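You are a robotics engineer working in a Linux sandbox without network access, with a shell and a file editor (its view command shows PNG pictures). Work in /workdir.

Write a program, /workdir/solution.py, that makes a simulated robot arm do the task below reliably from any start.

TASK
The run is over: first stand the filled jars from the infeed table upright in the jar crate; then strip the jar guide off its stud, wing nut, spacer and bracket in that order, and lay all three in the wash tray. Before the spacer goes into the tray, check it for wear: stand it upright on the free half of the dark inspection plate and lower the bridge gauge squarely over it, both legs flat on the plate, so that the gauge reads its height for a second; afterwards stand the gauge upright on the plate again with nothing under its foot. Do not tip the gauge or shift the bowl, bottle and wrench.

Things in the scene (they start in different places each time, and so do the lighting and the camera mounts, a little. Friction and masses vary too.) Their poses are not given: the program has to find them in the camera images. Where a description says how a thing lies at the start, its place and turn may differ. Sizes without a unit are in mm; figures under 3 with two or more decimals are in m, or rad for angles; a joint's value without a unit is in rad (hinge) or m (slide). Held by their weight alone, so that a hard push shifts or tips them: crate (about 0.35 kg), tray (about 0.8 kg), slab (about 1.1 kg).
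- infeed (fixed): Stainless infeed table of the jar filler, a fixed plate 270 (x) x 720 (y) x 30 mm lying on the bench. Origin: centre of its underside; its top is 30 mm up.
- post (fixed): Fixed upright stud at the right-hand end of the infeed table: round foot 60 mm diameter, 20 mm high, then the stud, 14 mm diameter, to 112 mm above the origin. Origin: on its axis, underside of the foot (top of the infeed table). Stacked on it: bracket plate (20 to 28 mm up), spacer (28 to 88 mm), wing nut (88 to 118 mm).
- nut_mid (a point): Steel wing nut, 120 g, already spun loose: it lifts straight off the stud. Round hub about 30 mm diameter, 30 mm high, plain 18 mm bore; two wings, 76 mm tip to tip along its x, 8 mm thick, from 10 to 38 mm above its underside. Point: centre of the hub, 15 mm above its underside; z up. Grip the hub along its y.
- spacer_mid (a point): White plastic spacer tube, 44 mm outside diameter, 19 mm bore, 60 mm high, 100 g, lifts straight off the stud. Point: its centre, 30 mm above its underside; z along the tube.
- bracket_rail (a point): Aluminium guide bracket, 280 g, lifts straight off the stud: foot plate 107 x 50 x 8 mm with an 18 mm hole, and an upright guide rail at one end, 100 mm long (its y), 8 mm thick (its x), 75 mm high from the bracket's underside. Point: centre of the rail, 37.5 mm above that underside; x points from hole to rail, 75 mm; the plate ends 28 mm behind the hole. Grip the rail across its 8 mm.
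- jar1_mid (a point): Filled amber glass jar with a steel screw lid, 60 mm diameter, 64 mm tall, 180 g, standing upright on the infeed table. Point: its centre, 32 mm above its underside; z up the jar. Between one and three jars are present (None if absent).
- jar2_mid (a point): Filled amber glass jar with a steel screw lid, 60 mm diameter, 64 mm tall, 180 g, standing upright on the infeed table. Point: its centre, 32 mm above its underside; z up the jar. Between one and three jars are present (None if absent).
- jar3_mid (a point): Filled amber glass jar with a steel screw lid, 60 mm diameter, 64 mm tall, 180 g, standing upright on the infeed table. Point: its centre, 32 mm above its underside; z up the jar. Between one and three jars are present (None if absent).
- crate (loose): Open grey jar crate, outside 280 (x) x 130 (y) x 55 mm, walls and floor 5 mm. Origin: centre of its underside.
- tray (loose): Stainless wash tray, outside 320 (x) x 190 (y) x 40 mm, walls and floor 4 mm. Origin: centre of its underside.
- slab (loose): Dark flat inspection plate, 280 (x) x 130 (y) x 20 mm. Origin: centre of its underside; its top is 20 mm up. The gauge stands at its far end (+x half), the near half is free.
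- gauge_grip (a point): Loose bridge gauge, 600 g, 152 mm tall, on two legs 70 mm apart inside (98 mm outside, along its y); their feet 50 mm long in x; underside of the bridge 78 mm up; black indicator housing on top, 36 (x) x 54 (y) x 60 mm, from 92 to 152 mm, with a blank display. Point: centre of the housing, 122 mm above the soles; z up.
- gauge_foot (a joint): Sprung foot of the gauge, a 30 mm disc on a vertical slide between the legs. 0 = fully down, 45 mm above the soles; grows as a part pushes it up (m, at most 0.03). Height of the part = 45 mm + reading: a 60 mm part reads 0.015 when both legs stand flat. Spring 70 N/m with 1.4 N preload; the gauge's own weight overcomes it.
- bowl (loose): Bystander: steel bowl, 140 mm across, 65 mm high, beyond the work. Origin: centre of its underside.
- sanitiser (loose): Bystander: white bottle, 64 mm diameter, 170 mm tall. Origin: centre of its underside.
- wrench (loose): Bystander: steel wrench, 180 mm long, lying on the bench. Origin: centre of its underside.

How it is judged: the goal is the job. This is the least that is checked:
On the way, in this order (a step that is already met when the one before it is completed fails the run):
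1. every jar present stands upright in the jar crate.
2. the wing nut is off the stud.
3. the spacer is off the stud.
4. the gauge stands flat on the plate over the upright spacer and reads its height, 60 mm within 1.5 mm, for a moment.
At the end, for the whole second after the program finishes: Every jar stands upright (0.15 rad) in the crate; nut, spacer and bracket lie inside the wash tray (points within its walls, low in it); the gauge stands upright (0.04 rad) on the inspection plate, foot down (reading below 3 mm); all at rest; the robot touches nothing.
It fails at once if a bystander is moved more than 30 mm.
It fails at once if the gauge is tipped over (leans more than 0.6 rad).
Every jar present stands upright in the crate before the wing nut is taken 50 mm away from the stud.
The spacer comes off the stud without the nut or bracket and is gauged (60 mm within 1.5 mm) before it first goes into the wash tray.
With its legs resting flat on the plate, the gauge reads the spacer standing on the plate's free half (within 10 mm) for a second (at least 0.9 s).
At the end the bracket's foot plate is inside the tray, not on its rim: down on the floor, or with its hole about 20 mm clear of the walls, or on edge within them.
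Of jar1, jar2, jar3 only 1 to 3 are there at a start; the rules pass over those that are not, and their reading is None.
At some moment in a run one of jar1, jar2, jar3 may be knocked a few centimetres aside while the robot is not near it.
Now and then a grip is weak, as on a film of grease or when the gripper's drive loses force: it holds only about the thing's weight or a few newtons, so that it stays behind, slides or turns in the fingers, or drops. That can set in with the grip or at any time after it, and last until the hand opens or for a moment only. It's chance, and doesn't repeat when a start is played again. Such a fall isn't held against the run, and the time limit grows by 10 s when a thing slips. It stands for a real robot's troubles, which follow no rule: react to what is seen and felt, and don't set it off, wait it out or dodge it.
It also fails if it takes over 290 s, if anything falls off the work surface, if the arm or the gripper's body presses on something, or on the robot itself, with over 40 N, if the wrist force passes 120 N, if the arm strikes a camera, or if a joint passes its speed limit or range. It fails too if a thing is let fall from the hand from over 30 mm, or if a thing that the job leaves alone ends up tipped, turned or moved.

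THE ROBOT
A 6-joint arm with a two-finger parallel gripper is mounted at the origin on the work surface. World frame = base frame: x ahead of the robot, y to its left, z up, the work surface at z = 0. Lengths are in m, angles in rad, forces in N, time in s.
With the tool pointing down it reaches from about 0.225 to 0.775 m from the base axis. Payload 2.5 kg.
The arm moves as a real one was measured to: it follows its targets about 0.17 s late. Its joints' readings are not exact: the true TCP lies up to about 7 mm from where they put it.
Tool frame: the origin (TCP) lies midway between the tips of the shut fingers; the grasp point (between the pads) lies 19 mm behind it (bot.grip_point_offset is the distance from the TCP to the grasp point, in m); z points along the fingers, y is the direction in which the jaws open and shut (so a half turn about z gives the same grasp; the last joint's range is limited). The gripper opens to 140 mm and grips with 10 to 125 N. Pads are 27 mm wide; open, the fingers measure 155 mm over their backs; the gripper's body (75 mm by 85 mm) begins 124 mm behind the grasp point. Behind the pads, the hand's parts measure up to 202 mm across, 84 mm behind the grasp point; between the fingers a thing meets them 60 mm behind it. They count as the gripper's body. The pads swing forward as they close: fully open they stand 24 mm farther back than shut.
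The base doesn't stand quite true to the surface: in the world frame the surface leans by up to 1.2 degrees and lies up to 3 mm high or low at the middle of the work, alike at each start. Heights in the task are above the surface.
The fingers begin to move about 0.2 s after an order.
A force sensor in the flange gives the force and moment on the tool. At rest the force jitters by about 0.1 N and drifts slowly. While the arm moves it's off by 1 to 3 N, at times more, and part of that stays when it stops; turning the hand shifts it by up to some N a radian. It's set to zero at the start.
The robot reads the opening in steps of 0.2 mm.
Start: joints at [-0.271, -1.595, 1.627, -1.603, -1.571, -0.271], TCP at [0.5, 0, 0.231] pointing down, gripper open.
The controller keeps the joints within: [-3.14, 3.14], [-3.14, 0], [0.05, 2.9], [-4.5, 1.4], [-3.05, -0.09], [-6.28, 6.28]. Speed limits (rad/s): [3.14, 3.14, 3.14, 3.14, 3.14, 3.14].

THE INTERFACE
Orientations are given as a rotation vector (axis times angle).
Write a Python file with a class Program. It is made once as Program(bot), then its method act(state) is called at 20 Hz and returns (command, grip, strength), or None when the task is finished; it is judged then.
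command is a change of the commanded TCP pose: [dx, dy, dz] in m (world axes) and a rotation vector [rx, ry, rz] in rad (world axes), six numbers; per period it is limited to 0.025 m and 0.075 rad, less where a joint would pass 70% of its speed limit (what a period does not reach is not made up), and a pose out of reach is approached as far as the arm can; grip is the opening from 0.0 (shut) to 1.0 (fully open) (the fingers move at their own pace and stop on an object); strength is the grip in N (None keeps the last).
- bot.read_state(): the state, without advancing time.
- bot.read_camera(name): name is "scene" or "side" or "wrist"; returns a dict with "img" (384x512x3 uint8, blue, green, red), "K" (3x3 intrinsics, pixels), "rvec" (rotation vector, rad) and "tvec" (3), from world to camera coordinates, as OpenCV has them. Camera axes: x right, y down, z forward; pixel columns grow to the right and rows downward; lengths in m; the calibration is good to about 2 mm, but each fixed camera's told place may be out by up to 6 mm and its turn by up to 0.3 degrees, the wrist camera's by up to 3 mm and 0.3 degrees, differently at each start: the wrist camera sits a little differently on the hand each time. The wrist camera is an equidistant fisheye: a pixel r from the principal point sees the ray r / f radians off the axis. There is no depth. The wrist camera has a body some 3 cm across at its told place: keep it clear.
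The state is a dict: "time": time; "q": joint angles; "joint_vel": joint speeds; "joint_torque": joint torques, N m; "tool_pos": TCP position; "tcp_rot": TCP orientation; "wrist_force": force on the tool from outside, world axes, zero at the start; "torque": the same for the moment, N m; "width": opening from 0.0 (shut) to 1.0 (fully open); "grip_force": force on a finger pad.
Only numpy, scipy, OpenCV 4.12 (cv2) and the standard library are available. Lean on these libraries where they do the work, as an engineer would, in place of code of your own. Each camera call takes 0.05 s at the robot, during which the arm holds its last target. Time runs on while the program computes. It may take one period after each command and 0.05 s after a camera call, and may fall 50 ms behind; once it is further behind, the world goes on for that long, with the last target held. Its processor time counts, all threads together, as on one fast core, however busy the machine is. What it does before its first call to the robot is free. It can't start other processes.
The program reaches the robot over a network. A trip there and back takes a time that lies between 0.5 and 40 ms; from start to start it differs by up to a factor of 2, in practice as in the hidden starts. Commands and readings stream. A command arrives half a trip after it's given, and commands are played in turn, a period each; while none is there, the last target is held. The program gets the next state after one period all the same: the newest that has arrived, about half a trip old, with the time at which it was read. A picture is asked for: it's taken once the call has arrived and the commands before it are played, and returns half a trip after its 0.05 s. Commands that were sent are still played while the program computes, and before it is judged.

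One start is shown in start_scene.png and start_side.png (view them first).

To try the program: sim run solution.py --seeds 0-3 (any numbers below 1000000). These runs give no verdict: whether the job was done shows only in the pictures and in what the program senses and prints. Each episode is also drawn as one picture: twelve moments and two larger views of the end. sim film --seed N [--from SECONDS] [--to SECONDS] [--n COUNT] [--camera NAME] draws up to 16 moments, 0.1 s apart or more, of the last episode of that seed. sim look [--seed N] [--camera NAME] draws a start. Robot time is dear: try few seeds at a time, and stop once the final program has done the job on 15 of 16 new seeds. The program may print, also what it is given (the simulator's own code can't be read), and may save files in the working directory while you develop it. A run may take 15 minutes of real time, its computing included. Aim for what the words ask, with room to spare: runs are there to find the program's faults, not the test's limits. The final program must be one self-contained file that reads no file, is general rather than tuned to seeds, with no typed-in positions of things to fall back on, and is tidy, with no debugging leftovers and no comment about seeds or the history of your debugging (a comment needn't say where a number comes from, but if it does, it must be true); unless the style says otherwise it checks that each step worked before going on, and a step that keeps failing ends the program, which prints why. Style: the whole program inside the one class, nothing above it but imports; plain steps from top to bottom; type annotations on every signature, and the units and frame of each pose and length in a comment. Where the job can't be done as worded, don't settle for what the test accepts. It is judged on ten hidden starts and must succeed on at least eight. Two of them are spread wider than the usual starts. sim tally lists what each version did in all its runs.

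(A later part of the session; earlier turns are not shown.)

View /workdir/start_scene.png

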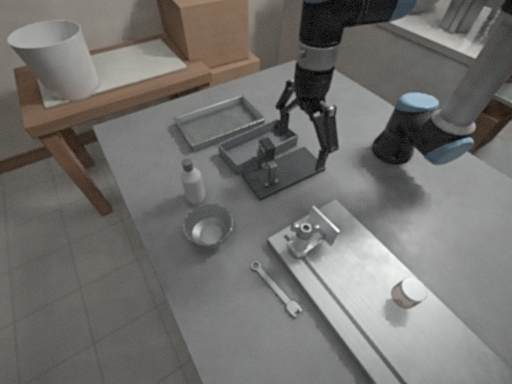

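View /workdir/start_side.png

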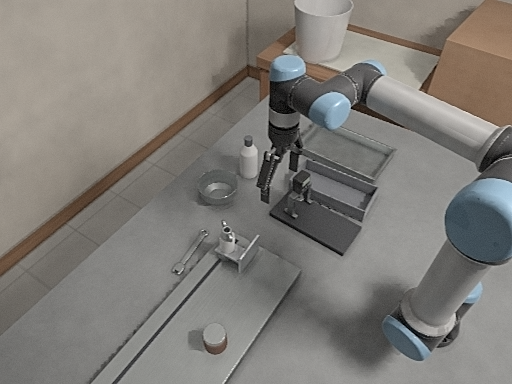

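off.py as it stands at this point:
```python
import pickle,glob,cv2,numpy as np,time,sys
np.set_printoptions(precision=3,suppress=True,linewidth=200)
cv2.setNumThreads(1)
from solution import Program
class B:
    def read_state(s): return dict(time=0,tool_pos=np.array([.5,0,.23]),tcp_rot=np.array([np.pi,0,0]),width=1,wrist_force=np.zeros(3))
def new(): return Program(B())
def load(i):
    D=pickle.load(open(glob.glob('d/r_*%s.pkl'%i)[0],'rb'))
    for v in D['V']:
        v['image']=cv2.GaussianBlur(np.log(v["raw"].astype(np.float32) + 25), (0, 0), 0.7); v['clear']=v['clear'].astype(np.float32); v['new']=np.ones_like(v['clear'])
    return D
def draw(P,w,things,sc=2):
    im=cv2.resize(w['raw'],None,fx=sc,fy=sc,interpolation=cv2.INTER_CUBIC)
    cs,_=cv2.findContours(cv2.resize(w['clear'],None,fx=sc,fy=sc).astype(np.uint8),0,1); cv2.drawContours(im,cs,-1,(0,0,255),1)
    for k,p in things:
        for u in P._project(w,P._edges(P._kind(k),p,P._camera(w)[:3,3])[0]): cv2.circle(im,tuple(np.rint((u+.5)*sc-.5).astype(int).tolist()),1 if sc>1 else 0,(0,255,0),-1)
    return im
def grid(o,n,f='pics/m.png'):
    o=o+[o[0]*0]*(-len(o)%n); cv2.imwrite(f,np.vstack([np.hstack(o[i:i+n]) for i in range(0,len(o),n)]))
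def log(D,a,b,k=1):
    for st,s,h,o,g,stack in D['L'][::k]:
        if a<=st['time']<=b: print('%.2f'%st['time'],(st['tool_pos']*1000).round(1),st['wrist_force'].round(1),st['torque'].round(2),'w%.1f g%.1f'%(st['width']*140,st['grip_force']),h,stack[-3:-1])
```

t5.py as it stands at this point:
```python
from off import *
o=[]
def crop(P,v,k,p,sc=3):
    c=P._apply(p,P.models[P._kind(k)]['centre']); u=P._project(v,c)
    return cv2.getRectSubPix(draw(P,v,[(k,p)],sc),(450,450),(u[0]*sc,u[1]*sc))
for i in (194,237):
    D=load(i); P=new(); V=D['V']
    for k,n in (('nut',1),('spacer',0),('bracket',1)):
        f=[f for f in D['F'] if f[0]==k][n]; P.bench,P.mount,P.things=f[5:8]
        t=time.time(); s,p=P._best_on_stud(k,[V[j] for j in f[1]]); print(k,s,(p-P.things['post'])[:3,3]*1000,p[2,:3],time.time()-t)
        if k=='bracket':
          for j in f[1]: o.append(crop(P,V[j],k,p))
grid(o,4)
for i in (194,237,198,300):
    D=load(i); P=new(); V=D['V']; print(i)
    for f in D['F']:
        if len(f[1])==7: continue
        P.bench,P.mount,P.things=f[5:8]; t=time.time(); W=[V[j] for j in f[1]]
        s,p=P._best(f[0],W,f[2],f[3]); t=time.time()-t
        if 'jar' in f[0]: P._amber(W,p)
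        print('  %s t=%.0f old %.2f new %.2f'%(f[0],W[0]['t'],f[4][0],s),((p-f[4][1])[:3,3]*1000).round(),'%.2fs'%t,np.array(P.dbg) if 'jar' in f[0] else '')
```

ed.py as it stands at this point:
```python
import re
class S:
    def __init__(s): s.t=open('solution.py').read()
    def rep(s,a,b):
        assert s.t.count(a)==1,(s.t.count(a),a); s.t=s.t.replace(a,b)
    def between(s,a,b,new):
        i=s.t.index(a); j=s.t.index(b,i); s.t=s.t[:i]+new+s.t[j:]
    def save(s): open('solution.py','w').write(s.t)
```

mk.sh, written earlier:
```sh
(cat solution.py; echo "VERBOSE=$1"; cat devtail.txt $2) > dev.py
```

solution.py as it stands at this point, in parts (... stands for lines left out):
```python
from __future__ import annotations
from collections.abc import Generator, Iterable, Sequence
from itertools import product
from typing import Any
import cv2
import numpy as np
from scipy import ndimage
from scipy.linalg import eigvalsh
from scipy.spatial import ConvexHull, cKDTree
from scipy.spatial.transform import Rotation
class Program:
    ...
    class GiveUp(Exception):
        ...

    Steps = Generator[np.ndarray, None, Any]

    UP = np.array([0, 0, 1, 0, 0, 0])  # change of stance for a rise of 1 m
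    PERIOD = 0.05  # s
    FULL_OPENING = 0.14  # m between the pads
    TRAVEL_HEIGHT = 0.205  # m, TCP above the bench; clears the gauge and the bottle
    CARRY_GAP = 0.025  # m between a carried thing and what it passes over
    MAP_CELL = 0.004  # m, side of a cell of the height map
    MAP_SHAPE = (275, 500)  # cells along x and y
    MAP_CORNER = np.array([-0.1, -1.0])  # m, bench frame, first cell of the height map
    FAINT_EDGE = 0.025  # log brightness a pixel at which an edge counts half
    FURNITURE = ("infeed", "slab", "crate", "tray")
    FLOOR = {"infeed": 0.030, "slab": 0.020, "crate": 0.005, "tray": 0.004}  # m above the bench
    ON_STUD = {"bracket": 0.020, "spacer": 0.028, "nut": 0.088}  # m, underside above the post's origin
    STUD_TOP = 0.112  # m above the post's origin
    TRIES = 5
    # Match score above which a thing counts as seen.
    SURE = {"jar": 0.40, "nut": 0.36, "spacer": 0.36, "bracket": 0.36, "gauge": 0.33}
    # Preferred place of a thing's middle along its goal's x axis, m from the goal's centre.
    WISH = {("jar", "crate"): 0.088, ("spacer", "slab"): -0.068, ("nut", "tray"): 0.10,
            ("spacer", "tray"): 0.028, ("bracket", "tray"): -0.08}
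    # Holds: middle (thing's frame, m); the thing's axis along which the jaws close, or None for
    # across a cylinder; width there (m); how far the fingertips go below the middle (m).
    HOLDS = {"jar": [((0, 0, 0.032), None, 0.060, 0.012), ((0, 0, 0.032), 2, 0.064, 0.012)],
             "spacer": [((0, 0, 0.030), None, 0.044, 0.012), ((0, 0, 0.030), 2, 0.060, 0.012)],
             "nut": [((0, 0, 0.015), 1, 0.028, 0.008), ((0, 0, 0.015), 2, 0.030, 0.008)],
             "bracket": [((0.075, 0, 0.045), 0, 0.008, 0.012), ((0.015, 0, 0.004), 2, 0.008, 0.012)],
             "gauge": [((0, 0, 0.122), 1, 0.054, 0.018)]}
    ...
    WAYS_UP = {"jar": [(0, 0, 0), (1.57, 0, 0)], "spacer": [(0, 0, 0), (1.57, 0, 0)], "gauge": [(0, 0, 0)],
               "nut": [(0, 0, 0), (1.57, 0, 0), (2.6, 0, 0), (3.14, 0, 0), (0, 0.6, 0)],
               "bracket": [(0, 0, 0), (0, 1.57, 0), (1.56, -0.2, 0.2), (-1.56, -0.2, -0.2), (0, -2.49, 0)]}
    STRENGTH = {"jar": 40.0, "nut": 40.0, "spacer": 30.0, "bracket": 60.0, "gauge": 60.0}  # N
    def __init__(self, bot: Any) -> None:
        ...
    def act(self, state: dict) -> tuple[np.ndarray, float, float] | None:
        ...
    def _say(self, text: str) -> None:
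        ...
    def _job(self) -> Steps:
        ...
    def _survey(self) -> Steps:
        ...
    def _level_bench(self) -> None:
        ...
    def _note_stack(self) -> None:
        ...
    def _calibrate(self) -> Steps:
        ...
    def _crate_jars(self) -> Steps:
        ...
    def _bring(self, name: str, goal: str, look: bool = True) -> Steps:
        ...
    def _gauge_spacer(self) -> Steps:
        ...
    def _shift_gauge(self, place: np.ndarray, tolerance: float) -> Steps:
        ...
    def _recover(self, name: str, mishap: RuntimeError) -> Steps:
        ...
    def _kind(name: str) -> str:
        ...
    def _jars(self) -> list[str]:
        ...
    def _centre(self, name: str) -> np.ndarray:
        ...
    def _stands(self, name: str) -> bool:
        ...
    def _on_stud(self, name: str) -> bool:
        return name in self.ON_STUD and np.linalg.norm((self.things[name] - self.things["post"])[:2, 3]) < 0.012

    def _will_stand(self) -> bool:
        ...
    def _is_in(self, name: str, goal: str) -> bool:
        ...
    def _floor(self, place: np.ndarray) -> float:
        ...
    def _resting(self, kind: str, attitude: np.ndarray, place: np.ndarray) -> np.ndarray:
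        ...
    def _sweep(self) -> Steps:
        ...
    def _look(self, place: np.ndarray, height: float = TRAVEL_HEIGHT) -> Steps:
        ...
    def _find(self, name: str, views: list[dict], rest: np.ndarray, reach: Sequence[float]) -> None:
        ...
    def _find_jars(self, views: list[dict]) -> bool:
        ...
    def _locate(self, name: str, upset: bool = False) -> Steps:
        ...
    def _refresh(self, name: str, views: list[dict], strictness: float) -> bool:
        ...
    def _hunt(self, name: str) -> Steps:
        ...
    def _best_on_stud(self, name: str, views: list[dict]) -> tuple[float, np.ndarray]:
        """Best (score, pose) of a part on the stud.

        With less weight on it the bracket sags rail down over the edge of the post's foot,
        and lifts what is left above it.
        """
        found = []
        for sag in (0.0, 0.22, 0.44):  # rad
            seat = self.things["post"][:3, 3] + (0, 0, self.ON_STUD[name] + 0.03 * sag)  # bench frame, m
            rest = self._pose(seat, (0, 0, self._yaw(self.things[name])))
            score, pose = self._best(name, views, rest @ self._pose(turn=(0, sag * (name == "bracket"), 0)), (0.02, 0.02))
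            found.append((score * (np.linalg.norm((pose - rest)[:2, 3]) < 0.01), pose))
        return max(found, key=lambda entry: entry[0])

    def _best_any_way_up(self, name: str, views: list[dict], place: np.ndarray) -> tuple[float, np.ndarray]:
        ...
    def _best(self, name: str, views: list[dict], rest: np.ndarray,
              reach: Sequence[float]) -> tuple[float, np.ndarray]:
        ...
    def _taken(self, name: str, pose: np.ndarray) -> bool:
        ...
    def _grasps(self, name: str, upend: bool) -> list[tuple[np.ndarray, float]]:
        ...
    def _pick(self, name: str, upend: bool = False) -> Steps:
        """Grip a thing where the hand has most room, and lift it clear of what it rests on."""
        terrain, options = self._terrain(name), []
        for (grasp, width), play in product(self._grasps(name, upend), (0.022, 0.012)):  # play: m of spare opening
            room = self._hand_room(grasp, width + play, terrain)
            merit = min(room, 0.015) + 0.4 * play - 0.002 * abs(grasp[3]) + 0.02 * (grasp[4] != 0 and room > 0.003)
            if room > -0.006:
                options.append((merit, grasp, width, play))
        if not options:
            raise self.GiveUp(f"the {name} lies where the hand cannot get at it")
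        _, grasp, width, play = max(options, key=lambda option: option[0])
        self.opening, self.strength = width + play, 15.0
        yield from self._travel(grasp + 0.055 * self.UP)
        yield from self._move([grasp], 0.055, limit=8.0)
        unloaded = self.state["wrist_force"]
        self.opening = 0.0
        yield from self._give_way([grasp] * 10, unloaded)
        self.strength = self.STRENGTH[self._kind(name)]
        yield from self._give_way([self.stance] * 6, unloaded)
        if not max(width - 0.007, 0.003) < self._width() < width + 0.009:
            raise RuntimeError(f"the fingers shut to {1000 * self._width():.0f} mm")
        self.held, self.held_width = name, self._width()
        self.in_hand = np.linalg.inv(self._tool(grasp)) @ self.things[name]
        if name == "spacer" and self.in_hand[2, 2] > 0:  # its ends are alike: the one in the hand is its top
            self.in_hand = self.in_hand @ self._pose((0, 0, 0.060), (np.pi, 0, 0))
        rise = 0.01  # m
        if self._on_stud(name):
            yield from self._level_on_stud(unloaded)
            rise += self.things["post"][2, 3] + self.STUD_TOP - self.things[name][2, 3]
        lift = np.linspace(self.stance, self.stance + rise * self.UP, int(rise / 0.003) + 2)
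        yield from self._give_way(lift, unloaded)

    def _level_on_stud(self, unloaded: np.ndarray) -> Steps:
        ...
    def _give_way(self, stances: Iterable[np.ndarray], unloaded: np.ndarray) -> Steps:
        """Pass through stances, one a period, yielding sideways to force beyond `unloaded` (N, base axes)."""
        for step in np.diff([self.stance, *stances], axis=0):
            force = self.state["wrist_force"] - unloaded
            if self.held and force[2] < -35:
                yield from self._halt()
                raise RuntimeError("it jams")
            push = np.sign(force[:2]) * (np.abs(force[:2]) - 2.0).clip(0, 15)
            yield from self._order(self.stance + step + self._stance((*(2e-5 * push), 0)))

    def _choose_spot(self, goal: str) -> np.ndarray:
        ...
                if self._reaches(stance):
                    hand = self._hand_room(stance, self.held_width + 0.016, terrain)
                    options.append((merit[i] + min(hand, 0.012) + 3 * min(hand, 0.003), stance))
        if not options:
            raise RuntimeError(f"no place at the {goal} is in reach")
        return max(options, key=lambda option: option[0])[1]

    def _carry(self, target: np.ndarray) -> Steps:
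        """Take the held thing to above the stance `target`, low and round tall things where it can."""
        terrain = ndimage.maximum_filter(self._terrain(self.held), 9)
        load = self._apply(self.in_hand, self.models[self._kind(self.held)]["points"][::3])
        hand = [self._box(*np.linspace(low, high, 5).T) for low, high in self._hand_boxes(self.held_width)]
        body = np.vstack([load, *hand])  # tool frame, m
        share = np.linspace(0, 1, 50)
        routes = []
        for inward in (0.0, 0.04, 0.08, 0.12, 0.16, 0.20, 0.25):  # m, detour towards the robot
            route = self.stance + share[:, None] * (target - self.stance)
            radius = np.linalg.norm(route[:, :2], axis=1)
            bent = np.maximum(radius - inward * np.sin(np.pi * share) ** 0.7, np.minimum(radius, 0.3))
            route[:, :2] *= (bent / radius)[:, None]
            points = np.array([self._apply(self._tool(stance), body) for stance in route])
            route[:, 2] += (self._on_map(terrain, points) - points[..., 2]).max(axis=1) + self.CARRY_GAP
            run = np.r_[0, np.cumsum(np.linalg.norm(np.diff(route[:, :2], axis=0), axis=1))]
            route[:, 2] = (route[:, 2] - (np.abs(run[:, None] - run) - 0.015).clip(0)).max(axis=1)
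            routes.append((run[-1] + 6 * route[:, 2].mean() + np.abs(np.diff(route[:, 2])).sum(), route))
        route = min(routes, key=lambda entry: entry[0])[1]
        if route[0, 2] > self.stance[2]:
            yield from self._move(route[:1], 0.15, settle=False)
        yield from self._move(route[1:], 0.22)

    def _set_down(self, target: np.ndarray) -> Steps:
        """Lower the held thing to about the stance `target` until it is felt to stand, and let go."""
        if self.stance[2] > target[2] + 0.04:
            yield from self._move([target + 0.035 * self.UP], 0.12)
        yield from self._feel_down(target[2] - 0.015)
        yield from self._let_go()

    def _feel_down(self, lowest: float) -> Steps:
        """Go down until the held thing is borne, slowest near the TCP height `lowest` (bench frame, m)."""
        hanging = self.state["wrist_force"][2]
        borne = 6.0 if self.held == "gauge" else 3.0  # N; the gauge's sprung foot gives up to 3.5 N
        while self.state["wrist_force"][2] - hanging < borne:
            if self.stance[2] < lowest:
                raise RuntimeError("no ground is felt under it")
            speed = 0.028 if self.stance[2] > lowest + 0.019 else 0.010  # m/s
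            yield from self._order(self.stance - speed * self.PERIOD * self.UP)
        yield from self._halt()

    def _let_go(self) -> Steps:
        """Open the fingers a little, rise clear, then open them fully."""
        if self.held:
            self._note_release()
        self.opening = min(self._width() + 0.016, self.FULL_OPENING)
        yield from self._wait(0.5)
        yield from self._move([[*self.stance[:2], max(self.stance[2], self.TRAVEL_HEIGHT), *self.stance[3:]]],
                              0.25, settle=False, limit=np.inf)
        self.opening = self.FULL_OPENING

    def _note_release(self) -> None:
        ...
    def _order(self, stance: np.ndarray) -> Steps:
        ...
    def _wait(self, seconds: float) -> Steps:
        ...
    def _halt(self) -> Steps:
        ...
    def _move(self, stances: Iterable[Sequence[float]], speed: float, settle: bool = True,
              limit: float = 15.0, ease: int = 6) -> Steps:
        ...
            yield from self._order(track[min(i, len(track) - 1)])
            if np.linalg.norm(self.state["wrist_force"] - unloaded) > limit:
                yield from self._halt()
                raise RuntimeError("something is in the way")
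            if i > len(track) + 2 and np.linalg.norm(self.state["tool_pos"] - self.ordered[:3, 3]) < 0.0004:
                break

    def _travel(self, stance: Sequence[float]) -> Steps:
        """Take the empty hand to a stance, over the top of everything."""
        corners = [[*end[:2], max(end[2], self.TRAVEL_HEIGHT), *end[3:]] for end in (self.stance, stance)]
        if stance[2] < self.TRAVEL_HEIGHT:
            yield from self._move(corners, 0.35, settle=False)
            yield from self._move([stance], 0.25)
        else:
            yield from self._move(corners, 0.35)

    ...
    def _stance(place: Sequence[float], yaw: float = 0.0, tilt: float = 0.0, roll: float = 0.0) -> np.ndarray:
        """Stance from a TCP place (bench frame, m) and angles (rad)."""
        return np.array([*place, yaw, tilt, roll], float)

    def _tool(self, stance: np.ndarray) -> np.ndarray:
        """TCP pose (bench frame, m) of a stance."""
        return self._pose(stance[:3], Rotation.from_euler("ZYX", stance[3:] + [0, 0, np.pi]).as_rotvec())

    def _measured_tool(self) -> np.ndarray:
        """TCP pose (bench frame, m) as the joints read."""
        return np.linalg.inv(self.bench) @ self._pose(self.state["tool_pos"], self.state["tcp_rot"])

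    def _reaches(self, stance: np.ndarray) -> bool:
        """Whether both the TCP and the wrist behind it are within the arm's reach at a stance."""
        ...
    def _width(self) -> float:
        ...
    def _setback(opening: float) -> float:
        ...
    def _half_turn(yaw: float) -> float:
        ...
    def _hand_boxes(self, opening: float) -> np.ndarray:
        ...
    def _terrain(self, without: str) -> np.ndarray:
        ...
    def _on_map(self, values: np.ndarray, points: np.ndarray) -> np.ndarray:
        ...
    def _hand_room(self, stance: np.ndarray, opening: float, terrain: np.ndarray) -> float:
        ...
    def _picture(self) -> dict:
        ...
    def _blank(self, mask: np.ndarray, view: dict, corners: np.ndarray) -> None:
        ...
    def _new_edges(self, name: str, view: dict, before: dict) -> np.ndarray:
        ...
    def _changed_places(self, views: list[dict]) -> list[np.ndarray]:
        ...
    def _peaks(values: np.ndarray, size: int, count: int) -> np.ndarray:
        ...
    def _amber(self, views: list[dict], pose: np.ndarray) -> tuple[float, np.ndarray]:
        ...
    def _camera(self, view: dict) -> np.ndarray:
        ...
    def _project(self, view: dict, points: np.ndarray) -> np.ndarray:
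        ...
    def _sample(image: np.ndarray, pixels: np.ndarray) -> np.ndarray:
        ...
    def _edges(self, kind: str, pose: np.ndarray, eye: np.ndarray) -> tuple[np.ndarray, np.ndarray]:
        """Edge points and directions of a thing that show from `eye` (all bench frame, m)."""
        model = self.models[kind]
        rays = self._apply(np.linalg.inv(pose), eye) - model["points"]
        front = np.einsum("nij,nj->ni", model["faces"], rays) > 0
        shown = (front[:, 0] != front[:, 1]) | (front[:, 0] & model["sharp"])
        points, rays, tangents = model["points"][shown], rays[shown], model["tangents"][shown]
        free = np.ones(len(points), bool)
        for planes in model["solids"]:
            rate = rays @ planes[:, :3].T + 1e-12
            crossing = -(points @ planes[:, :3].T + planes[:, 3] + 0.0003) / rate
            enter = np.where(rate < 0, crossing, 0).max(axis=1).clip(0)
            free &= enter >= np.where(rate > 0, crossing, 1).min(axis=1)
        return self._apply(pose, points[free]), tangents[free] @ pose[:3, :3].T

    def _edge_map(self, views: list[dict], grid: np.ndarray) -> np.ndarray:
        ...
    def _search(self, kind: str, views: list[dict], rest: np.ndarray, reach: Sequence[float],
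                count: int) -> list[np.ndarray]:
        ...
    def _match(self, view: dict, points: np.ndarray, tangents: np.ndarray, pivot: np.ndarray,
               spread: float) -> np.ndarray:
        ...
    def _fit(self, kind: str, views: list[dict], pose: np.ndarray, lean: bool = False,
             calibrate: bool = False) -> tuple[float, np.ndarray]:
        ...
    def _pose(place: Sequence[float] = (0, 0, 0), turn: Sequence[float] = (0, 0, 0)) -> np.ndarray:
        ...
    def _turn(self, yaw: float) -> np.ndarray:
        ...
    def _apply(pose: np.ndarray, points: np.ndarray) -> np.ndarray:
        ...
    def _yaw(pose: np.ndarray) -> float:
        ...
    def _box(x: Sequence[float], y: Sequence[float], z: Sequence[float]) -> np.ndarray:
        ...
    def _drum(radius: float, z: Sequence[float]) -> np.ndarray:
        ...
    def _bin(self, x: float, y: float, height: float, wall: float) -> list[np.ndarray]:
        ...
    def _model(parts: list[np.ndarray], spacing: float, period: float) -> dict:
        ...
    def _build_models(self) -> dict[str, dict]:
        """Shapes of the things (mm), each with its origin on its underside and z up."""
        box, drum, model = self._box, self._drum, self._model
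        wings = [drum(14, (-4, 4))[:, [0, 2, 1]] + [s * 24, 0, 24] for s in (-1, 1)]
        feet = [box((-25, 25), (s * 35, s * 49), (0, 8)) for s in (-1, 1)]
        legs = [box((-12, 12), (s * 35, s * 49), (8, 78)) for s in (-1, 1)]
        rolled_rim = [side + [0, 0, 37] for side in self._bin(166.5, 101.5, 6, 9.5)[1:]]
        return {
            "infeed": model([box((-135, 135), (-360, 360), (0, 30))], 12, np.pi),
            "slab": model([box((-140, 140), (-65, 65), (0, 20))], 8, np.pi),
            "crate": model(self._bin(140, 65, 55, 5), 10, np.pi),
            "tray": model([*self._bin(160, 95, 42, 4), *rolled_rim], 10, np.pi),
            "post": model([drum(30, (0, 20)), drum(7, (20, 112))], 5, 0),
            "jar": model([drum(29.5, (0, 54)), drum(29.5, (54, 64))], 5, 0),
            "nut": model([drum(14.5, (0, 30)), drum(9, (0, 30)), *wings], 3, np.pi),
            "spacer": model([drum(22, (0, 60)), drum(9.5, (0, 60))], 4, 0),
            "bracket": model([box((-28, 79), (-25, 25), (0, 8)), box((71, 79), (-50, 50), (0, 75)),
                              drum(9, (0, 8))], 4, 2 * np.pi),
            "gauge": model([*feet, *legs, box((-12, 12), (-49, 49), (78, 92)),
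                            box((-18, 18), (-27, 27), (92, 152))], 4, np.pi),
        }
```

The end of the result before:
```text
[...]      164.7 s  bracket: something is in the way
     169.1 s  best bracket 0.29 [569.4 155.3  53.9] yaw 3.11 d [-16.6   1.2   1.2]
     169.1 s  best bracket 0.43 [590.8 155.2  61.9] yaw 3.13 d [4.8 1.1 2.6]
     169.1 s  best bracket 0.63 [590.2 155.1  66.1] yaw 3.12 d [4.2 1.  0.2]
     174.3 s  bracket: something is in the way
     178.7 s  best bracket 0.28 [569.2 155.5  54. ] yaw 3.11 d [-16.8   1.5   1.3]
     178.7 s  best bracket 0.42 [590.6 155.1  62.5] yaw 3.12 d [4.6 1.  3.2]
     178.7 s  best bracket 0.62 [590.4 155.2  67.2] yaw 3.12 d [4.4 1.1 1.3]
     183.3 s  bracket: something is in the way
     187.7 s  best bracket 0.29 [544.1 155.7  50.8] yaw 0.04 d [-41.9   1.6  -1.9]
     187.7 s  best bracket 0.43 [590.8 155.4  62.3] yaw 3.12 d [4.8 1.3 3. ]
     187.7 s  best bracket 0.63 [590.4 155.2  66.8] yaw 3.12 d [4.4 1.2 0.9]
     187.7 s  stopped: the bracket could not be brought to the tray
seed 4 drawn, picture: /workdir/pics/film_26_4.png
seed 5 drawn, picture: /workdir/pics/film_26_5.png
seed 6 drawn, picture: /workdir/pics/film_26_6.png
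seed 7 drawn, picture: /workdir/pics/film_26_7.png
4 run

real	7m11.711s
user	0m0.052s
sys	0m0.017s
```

```bash
cd /workdir; cat >> off.py <<'E'
def crop(P,v,k,p,sc=3,n=450):
    c=P._apply(p,P.models[P._kind(k)]['centre']); u=P._project(v,c).clip(0,[511,383])
    return cv2.getRectSubPix(draw(P,v,[(k,p)],sc),(n,n),(u[0]*sc,u[1]*sc))
E
cat > t5.py <<'E'
from off import *
o=[]
for i,k,n in ((5474,'jar1',-1),(5474,'jar2',2),(5330,'spacer',0),(5621,'spacer',1)):
    D=load(i); P=new(); V=D['V']
    f=[f for f in D['F'] if f[0]==k][n]; P.bench,P.mount,P.things=f[5:8]
    for j in f[1]: o.append(crop(P,V[j],k,f[4][1],4))
grid(o,4)
log(load(5474),159.8,160.8)
E
OMP_NUM_THREADS=1 python3 t5.py
```

View /workdir/pics/m.png

```text
159.95 [501.8  96.9 110.9] [-9.6  1.   1.6] [ 0.79  2.62 -0.19] w30.1 g2.8 None ['_halt', '_move']
160.00 [501.8  96.8 111. ] [-9.6  1.2  1.6] [ 0.76  2.51 -0.18] w30.1 g2.6 None ['_halt', '_move']
160.05 [501.8  96.8 111. ] [-9.2  0.7  1.5] [ 0.76  2.46 -0.17] w30.1 g2.5 None ['_halt', '_move']
160.10 [501.8  96.8 111. ] [-9.1  0.8  1.8] [ 0.75  2.44 -0.17] w30.1 g2.5 None ['_halt', '_move']
160.15 [501.8  96.8 111. ] [-9.1  0.8  1.1] [ 0.74  2.43 -0.18] w30.1 g2.5 None ['_halt', '_move']
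160.20 [501.8  96.8 111. ] [-9.   1.1  1.2] [ 0.74  2.43 -0.16] w30.1 g2.4 None ['_halt', '_move']
160.25 [501.8  96.8 111. ] [-8.8  0.7  1.2] [ 0.74  2.42 -0.16] w30.1 g2.4 None ['_halt', '_move']
160.30 [501.8  96.8 111. ] [-9.   1.1  1.2] [ 0.75  2.42 -0.17] w30.1 g2.4 None ['_halt', '_move']
160.35 [501.8  96.8 111. ] [-9.   0.6  1.1] [ 0.75  2.41 -0.18] w30.1 g2.4 None ['_let_go', '_wait']
160.40 [501.8  96.8 111. ] [-8.9  0.8  1.6] [ 0.75  2.41 -0.18] w30.1 g2.4 None ['_let_go', '_wait']
160.45 [501.8  96.8 111. ] [-8.9  0.9  1.4] [ 0.75  2.42 -0.17] w30.1 g2.4 None ['_let_go', '_wait']
160.50 [501.8  96.8 111.1] [-8.9  0.8  1.2] [ 0.74  2.41 -0.18] w30.1 g2.4 None ['_let_go', '_wait']
160.55 [501.8  96.8 111.1] [-9.   1.   1.4] [ 0.73  2.41 -0.18] w30.1 g2.4 None ['_let_go', '_wait']
160.60 [502.   96.7 111.3] [-2.9 -0.9 -1.1] [ 0.29  0.81 -0.14] w38.0 g0.0 None ['_let_go', '_wait']
160.65 [502.1  96.6 111.4] [-2.6 -0.8 -1.1] [ 0.28  0.83 -0.13] w45.7 g0.0 None ['_let_go', '_wait']
160.70 [502.2  96.6 111.4] [-3.3 -1.  -1.1] [ 0.28  0.84 -0.13] w46.0 g0.0 None ['_let_go', '_wait']
160.75 [502.2  96.6 111.4] [-3.1 -1.  -1.3] [ 0.27  0.83 -0.14] w46.2 g0.0 None ['_let_go', '_wait']
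160.80 [502.1  96.6 111.4] [-3.1 -1.  -1.5] [ 0.28  0.84 -0.14] w46.2 g0.0 None ['_let_go', '_wait']
```

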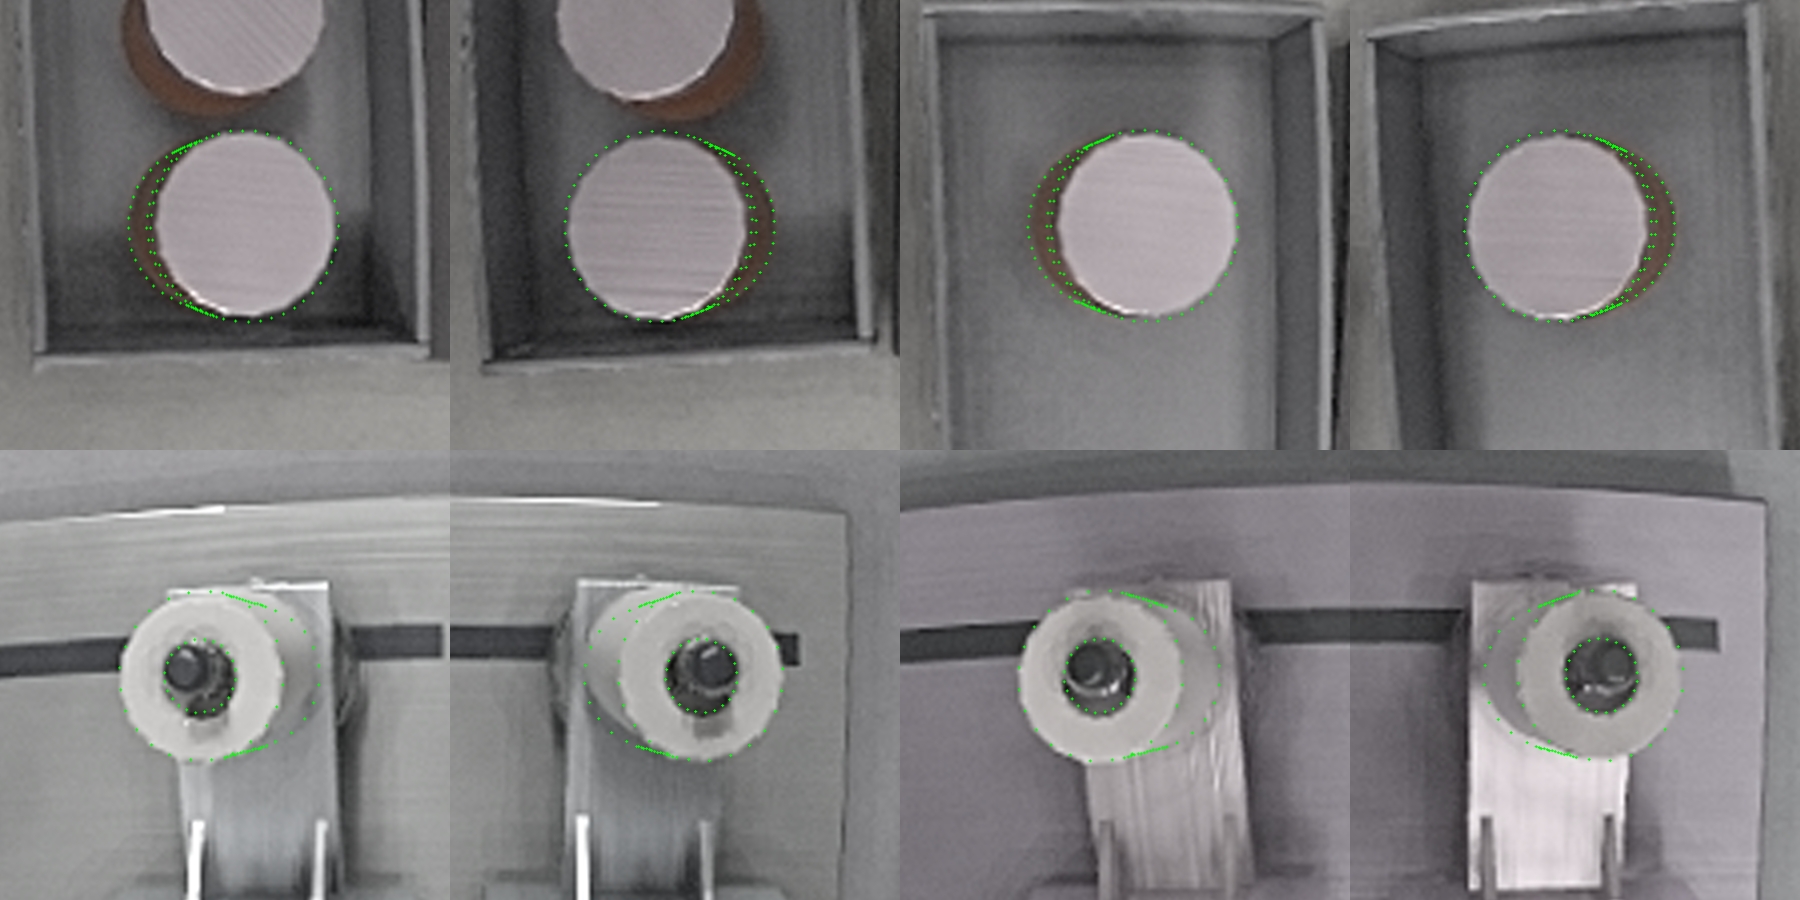

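```bash
cd /workdir; cat > e4.py <<'E'
from ed import S
s=S()
s.rep('''        yield from self._travel(grasp + 0.055 * self.UP)
        yield from self._move([grasp], 0.055, limit=8.0)
''','''        yield from self._travel(self._drawn_back(grasp, 0.06))
        yield from self._move([grasp], 0.04, limit=6.0)
''')
s.between('        yield from self._move([[*self.stance[:2], max(self.stance[2]','        self.opening = self.FULL_OPENING\n\n','''        clear = self._drawn_back(self.stance, 0.07)
        yield from self._move([clear, self._overhead(clear)], 0.25, settle=False, limit=np.inf)
''')
s.rep('[[*end[:2], max(end[2], self.TRAVEL_HEIGHT), *end[3:]] for end in (self.stance, stance)]','[self._overhead(self.stance), self._overhead(stance)]')
s.rep('def _travel(self, stance: Sequence[float])','def _travel(self, stance: np.ndarray)')
s.rep('''    def _measured_tool''','''    def _drawn_back(self, stance: np.ndarray, distance: float) -> np.ndarray:
        """The stance `distance` m back along the fingers."""
        return stance - self._stance(distance * self._tool(stance)[:3, 2])

    def _overhead(self, stance: np.ndarray) -> np.ndarray:
        """The stance raised to at least the travel height."""
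        return stance + max(0.0, self.TRAVEL_HEIGHT - stance[2]) * self.UP

    def _measured_tool''')
s.rep('''        found = []
        for sag in (0.0, 0.22, 0.44):  # rad
''','''        yaw = self._yaw(self.things["nut" if name == "nut" else "bracket"])
        share = {"bracket": 1.0, "spacer": 0.25, "nut": 0.0}[name]  # of the sag that shows as the part's lean
        found = []
        for sag in (0.0, 0.22, 0.44):  # rad
''')
s.rep('''            rest = self._pose(seat, (0, 0, self._yaw(self.things[name])))
            score, pose = self._best(name, views, rest @ self._pose(turn=(0, sag * (name == "bracket"), 0)), (0.02, 0.02))
''','''            rest = self._pose(seat, (0, 0, yaw)) @ self._pose(turn=(0, share * sag, 0))
            score, pose = self._best(name, views, rest, (0.02, 0.02))
''')
s.rep('''        points, rays, tangents = model["points"][shown]''','''        # Edges seen end-on are thinned out, so that they count by their length in the picture.
        squash = np.linalg.norm(np.cross(rays, model["tangents"]), axis=1) / np.linalg.norm(rays, axis=1)
        shown &= squash > np.arange(len(rays)) * 0.618 % 1 * 0.9
        points, rays, tangents = model["points"][shown]''')
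s.save()
E
python3 e4.py; cat > t6.py <<'E'
from off import *
DD=[load(i) for i in (5474,5330,5621,5571)]
P=new()
d=P._drum
for nm,parts in [('cur',[d(29.5,(0,54)),d(29.5,(54,64))]),('a',[d(30,(0,54)),d(28,(54,64))]),('b',[np.vstack([d(29.7,(0,40)),d(28.2,(54,))]),d(28.2,(54,64))]),('c',[np.vstack([d(29.7,(0,40)),d(28.2,(56,))]),d(28.2,(56,64))]),('d',[np.vstack([d(29.7,(0,40)),d(27.5,(54,))]),d(27.5,(54,64))]),('e',[np.vstack([d(29.7,(0,40)),d(28.2,(52,))]),d(28.2,(52,64))])]:
    P.models['jar']=P._model(parts,7,0); r=[]
    for D in DD:
        for f in D['F']:
            if 'jar' in f[0] and f[4][0]>.41:
                P.bench,P.mount,P.things=f[5:8]; s,p=P._fit('jar',[D['V'][j] for j in f[1]],f[4][1]); r.append((s,p[2,3]*1000))
    r=np.array(r); c=r[:,1]<18; print(nm,r[c].mean(0),r[c].min(0),r[~c].mean(0),r[~c].min(0))
for D in DD:
    f=[f for f in D['F'] if f[0]=='spacer'][0]; P.bench,P.mount,P.things=f[5:8]
    s,p=P._best_on_stud('spacer',[D['V'][j] for j in f[1]]); print(s,(p-P.things['post'])[:3,3]*1000,p[:3,2])
E
OMP_NUM_THREADS=1 python3 t6.py
```

```text
cur [0.507 5.774] [0.429 2.775] [ 0.703 28.011] [ 0.579 23.964]
a [0.668 8.759] [0.564 7.137] [ 0.716 30.214] [ 0.624 27.262]
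b [0.702 9.116] [0.592 7.951] [ 0.763 29.342] [ 0.671 26.194]
c [0.732 8.813] [0.619 7.668] [ 0.756 28.919] [ 0.683 25.09 ]
d [0.748 9.81 ] [0.632 8.426] [ 0.719 29.878] [ 0.639 25.76 ]
e [0.68  9.258] [0.58  8.098] [ 0.766 29.686] [ 0.661 26.792]
0.6320967346422379 [ 3.984 -1.901 33.46 ] [-0.11   0.041  0.993]
0.5718432674177876 [ 7.273  0.175 38.012] [-0.125  0.008  0.992]
0.6300717908116253 [ 5.422  6.456 42.641] [-0.118 -0.079  0.99 ]
0.6656775247499873 [ 6.438  1.437 37.632] [-0.113 -0.013  0.993]
```

```bash
cd /workdir; cat > e5.py <<'E'
from ed import S
s=S()
s.rep('model([drum(29.5, (0, 54)), drum(29.5, (54, 64))], 5, 0)','model([np.vstack([drum(29.7, (0, 40)), drum(28.2, (56,))]), drum(28.2, (56, 64))], 7, 0)')
s.rep('self.things["post"])[:2, 3]) < 0.012','self.things["post"])[:2, 3]) < 0.015')
s.rep('(pose - rest)[:2, 3]) < 0.01)','(pose - rest)[:2, 3]) < 0.015)')
s.rep('{"jar": 0.40,','{"jar": 0.45,')
s.rep('''    def _carry(self, target: np.ndarray) -> Steps:
        """Take the held thing to above the stance `target`, low and round tall things where it can."""
''','''    def _carry(self, target: np.ndarray) -> Steps:
        """Take the held thing to above the stance `target`; if it has slid down and catches, go higher."""
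        for gap in self.CARRY_GAPS:
            route = self._route(target, gap)
            try:
                if route[0, 2] > self.stance[2]:
                    yield from self._move(route[:1], 0.15, settle=False, limit=40.0)
                yield from self._move(route[1:], 0.22, limit=10.0)
                return
            except RuntimeError:
                if not self.held or gap == self.CARRY_GAPS[-1]:
                    raise

    def _route(self, target: np.ndarray, gap: float) -> np.ndarray:
        """Stances that keep the load and hand `gap` m above things, going round tall ones where that pays."""
''')
s.rep('+ self.CARRY_GAP\n','+ gap\n')
s.between('        route = min(routes','    def _set_down','''        return min(routes, key=lambda entry: entry[0])[1]

''')
s.rep('CARRY_GAP = 0.025  # m between a carried thing and what it passes over','CARRY_GAPS = (0.025, 0.06)  # m between a carried thing and what it passes over, try by try')
s.between('    def _halt','    def _move','''    def _halt(self, recoil: float = 0.0) -> Steps:
        """Take back the part of the move that the lagging arm has not made yet, and a share `recoil` more."""
        lag = self._stance(self.stance[:3] - self._measured_tool()[:3, 3])
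        yield from self._move([self.stance - (1 + recoil) * lag], 0.4, limit=np.inf, ease=1)

''')
s.rep('''                yield from self._halt()
                raise RuntimeError("something''','''                yield from self._halt(recoil=0.3)
                raise RuntimeError("something''')
s.save()
E
python3 e5.py; sh mk.sh 1 x1.txt; time sim run dev.py --seeds 8-11 | grep -v ' 9\.. s  best' | grep -v 'best [sn]'
```

```text
seed 8: ran (13.23 s, 2.2 s of it while the program computed)
  peaks (forces smoothed over 0.04 s; joint_speed as a share of its limit): {'wrist_N': 1.52, 'joint_speed': 0.27}
  printed:
    id 20061597
       9.7 s  stopped: the gauge is not seen
seed 9: ran (183.76 s, 7.11 s of it while the program computed)
  peaks (forces smoothed over 0.04 s; joint_speed as a share of its limit): {'wrist_N': 26.17, 'joint_speed': 0.42}
  printed:
    id 20061415
    mount [-0.931  0.413  0.   ] bench [-0.003  0.011  1.   ] [0.5   0.    0.001]
      22.2 s  best jar3 0.81 [447.5 340.5  32.3] yaw 0.12 d [-0.3  1.4  0.8]
      22.2 s  best jar1 0.70 [529.2 256.8  30.3] yaw 0.16 d [ 0.1  0.2 -1.6]
      22.2 s  best jar2 0.68 [570.8 354.4  32. ] yaw 0.12 d [ 0.   0.9 -1. ]
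      33.9 s  let go jar3 [ 663.9 -284.9    6.2] w 59.0
      37.5 s  best jar3 0.79 [ 663.4 -285.     8. ] yaw 0.19 d [-0.6 -0.1  3. ]
      37.5 s  the jar3 is at the crate
      40.5 s  best jar1 0.74 [528.1 257.6  31.9] yaw 0.20 d [-1.1  0.8  1.6]
      40.5 s  best jar2 0.42 [569.9 354.8  36.2] yaw 0.14 d [-0.9  0.4  4.2]
      51.8 s  let go jar1 [ 580.1 -287.7    6.4] w 58.8
      55.4 s  best jar1 0.76 [ 532.4 -254.9    7. ] yaw -0.12 d [-47.7  32.8   2. ]
      55.4 s  best jar3 0.68 [ 663.3 -284.9    9.7] yaw 0.35 d [-0.1  0.1  1.7]
      55.4 s  the jar1 is at the crate
      59.1 s  best jar2 0.76 [569.7 354.8  33.2] yaw 0.09 d [-1.1  0.4  1.2]
      70.5 s  let go jar2 [ 584.9 -305.8   28.2] w 58.0
      74.6 s  best jar2 0.74 [ 584.5 -306.     8.8] yaw -0.99 d [-0.4 -0.2  3.8]
      74.6 s  best jar1 0.70 [ 532.5 -254.8    7.8] yaw -0.11 d [0.1 0.1 0.8]
      74.6 s  best jar3 0.73 [ 663.3 -284.7    9.4] yaw 0.44 d [-0.   0.2 -0.3]
      74.6 s  the jar2 is at the crate
      92.6 s  let go nut [ 574.6 -458.8    8.1] w 27.0
      96.4 s  the nut is at the tray
     110.4 s  let go spacer [ 559.9 -112.1   25. ] w 43.1
     113.9 s  the spacer is at the slab
     116.1 s  best gauge 0.57 [ 681.7 -109.9   19. ] yaw 0.07 d [-2.2  1.3 -2.1]
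     125.2 s  let go gauge [ 557.8 -112.3   18.8] w 53.0
     128.3 s  best gauge 0.58 [ 557.8 -112.7   18.8] yaw 0.04 d [-0.  -0.4 -1.2]
     137.4 s  let go gauge [ 694.2 -106.1   19.6] w 53.0
     140.6 s  best gauge 0.58 [ 694.  -106.4   19.1] yaw 0.05 d [-0.3 -0.3 -0.9]
     142.9 s  the spacer is gauged
     154.2 s  let go spacer [ 508.1 -508.8    7. ] w 42.8
     157.7 s  the spacer is at the tray
     161.3 s  best bracket 0.32 [589.2 116.4  51.4] yaw 0.17 d [-43.6  -5.   -2.5]
     161.3 s  best bracket 0.59 [637.1 122.4  66.5] yaw -3.04 d [4.3 1.  6.1]
     161.3 s  best bracket 0.58 [637.2 122.4  66.5] yaw -3.04 d [ 4.3  1.  -0.5]
     178.6 s  let go bracket [ 402.8 -456.3    5. ] w 7.2
     182.1 s  best bracket 0.66 [ 400.7 -455.8    7.3] yaw -1.54 d [-1.3  0.5  3.3]
     182.1 s  the bracket is at the tray
     182.1 s  job done
seed 10: ran (180.7 s, 7.25 s of it while the program computed)
  peaks (forces smoothed over 0.04 s; joint_speed as a share of its limit): {'wrist_N': 17.42, 'joint_speed': 0.43}
  printed:
    id 20061506
    mount [ 2.097 -1.882  0.   ] bench [0.001 0.007 1.   ] [ 0.5   -0.    -0.001]
      22.6 s  best jar3 0.79 [500.7 309.9  26. ] yaw -0.11 d [ 46.2 -10.6  -2.6]
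      22.6 s  best jar1 0.68 [583.1 281.2  27.8] yaw -0.20 d [ 2.4 -1.9  0.9]
      22.6 s  best jar2 0.64 [508.1 205.2  30.1] yaw -0.39 d [ 2.3 -1.1 -0.4]
      34.7 s  let go jar3 [ 501.1 -143.4    1.9] w 59.0
      38.3 s  best jar3 0.77 [ 500.9 -142.4    7.1] yaw 0.53 d [-0.2  1.   2.1]
      38.3 s  the jar3 is at the crate
      41.1 s  best jar2 0.76 [507.9 204.4  24.7] yaw -0.37 d [-0.2 -0.8 -5.4]
      41.1 s  best jar1 0.72 [582.2 280.9  28.8] yaw -0.14 d [-0.9 -0.3  1. ]
      52.4 s  let go jar2 [ 417.  -144.5   -0.2] w 59.0
      56.5 s  best jar2 0.76 [ 415.8 -143.8    6.1] yaw -1.03 d [-1.2  0.8  1.1]
      56.5 s  best jar3 0.65 [ 501.  -142.6    8.1] yaw 0.38 d [ 0.1 -0.2  1. ]
      56.5 s  the jar2 is at the crate
      59.7 s  best jar1 0.81 [581.8 280.9  27. ] yaw -0.16 d [-0.4  0.  -1.8]
      71.4 s  let go jar1 [ 337.  -145.8    1.3] w 59.0
      75.0 s  best jar1 0.78 [ 335.9 -144.4    5.6] yaw -0.12 d [-1.1  1.3  0.6]
      75.0 s  best jar2 0.65 [ 415.8 -143.9    6.9] yaw -1.11 d [-0.  -0.1  0.8]
      75.0 s  the jar1 is at the crate
      92.2 s  let go nut [ 561.3 -472.5    8.5] w 27.2
      95.8 s  the nut is at the tray
     109.6 s  let go spacer [ 359.6 -289.8   22. ] w 42.9
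     113.2 s  the spacer is at the slab
     115.4 s  best gauge 0.50 [ 490.5 -290.1   20.1] yaw 0.04 d [ 1.  -2.1 -2.1]
     124.5 s  let go gauge [ 357.9 -289.2   19.7] w 53.2
     127.7 s  best gauge 0.47 [ 357.  -288.3   21.6] yaw -0.02 d [-0.9  0.9  1.6]
     136.5 s  let go gauge [ 496.1 -293.    22.9] w 53.0
     139.7 s  best gauge 0.48 [ 496.2 -292.1   20.6] yaw -0.03 d [0.2 0.8 0.6]
     142.0 s  the spacer is gauged
     151.9 s  let go spacer [ 505.  -526.2    9.2] w 43.1
     155.4 s  the spacer is at the tray
     158.9 s  best bracket 0.27 [546.3  49.4  57.9] yaw -3.05 d [-15.7  -1.6   9.3]
     158.9 s  best bracket 0.62 [565.8  51.6  65.4] yaw -3.03 d [ 3.8  0.5 10.2]
     158.9 s  best bracket 0.62 [565.9  51.6  65.9] yaw -3.03 d [3.9 0.6 4. ]
     175.5 s  let go bracket [ 401.7 -487.5    7.6] w 6.5
     179.0 s  best bracket 0.58 [ 402.  -486.5    8.7] yaw -1.59 d [1.1 1.  4.7]
     179.0 s  the bracket is at the tray
     179.0 s  job done
seed 11: ran (188.82 s, 7.5 s of it while the program computed)
  peaks (forces smoothed over 0.04 s; joint_speed as a share of its limit): {'wrist_N': 17.19, 'joint_speed': 0.43}
  printed:
    id 20061476
    mount [-1.546 -3.27   0.   ] bench [0.001 0.012 1.   ] [ 0.5   -0.    -0.002]
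      22.7 s  best jar3 0.77 [442.6 383.6  28.3] yaw 0.07 d [4.5 2.3 4.1]
      22.7 s  best jar1 0.69 [489.  290.9  31.7] yaw 0.01 d [3.4 3.7 4.4]
      22.7 s  best jar2 0.69 [541.4 378.7  32.1] yaw -0.05 d [3.2 2.5 4.3]
      35.8 s  let go jar3 [ 544.8 -292.8    1.3] w 59.0
      39.7 s  best jar3 0.80 [ 543.7 -292.6    7.1] yaw -0.64 d [-1.2  0.1  2.1]
      39.7 s  the jar3 is at the crate
      43.3 s  best jar1 0.79 [489.3 290.5  27.5] yaw -0.01 d [ 0.2 -0.4 -4.2]
      43.3 s  best jar2 0.64 [592.2 391.8  31.6] yaw -0.14 d [50.7 13.1 -0.6]
      55.8 s  let go jar1 [ 461.1 -296.2    0.6] w 59.0
      59.4 s  best jar1 0.77 [ 459.9 -296.4    7.4] yaw -0.12 d [-1.2 -0.2  2.4]
      59.4 s  best jar3 0.74 [ 544.  -292.8    7.3] yaw -0.67 d [ 0.4 -0.2  0.2]
      59.4 s  the jar1 is at the crate
      63.3 s  best jar2 0.77 [591.6 391.5  30.6] yaw -0.21 d [-0.6 -0.3 -1. ]
      76.3 s  let go jar2 [ 385.  -299.     1.8] w 59.0
      79.9 s  best jar2 0.76 [ 383.3 -299.2    7.4] yaw -0.34 d [-1.7 -0.2  2.4]
      79.9 s  best jar1 0.75 [ 459.7 -296.5    7.6] yaw -0.12 d [-0.1 -0.1  0.2]
      79.9 s  the jar2 is at the crate
      96.9 s  let go nut [ 542.7 -488.9   12.4] w 26.8
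     100.4 s  the nut is at the tray
     115.3 s  let go spacer [ 403.2 -147.6   21. ] w 43.3
     118.9 s  the spacer is at the slab
     121.1 s  best gauge 0.55 [ 549.8 -154.    18.9] yaw -0.11 d [ 3.4  2.8 -2.5]
     130.7 s  let go gauge [ 401.8 -147.6   18.2] w 53.2
     133.8 s  best gauge 0.54 [ 401.4 -147.5   18.8] yaw -0.02 d [-0.4  0.  -1.2]
     142.9 s  let go gauge [ 539.7 -150.5   19.9] w 53.2
     146.1 s  best gauge 0.56 [ 539.9 -150.6   21.3] yaw -0.02 d [ 0.2 -0.2  1.3]
     148.4 s  the spacer is gauged
     158.9 s  let go spacer [ 475.8 -526.8    6.4] w 43.1
     162.5 s  the spacer is at the tray
     166.2 s  best bracket 0.30 [550.9 133.1  58.2] yaw -3.08 d [-14.4  -0.4   4.9]
     166.2 s  best bracket 0.64 [569.6 134.4  65.6] yaw -3.08 d [4.3 0.9 5.7]
     166.2 s  best bracket 0.64 [569.5 134.4  65.6] yaw -3.08 d [ 4.3  0.9 -0.9]
     183.5 s  let go bracket [ 369.6 -468.     4.7] w 6.7
     187.0 s  best bracket 0.64 [ 368.8 -469.6    6.1] yaw -1.54 d [-1.4 -1.7  2.1]
     187.0 s  the bracket is at the tray
     187.0 s  job done
seed 8 drawn, picture: /workdir/pics/film_30_8.png
seed 9 drawn, picture: /workdir/pics/film_30_9.png
seed 10 drawn, picture: /workdir/pics/film_30_10.png
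seed 11 drawn, picture: /workdir/pics/film_30_11.png
4 run

real	6m45.331s
user	0m0.058s
sys	0m0.009s
```

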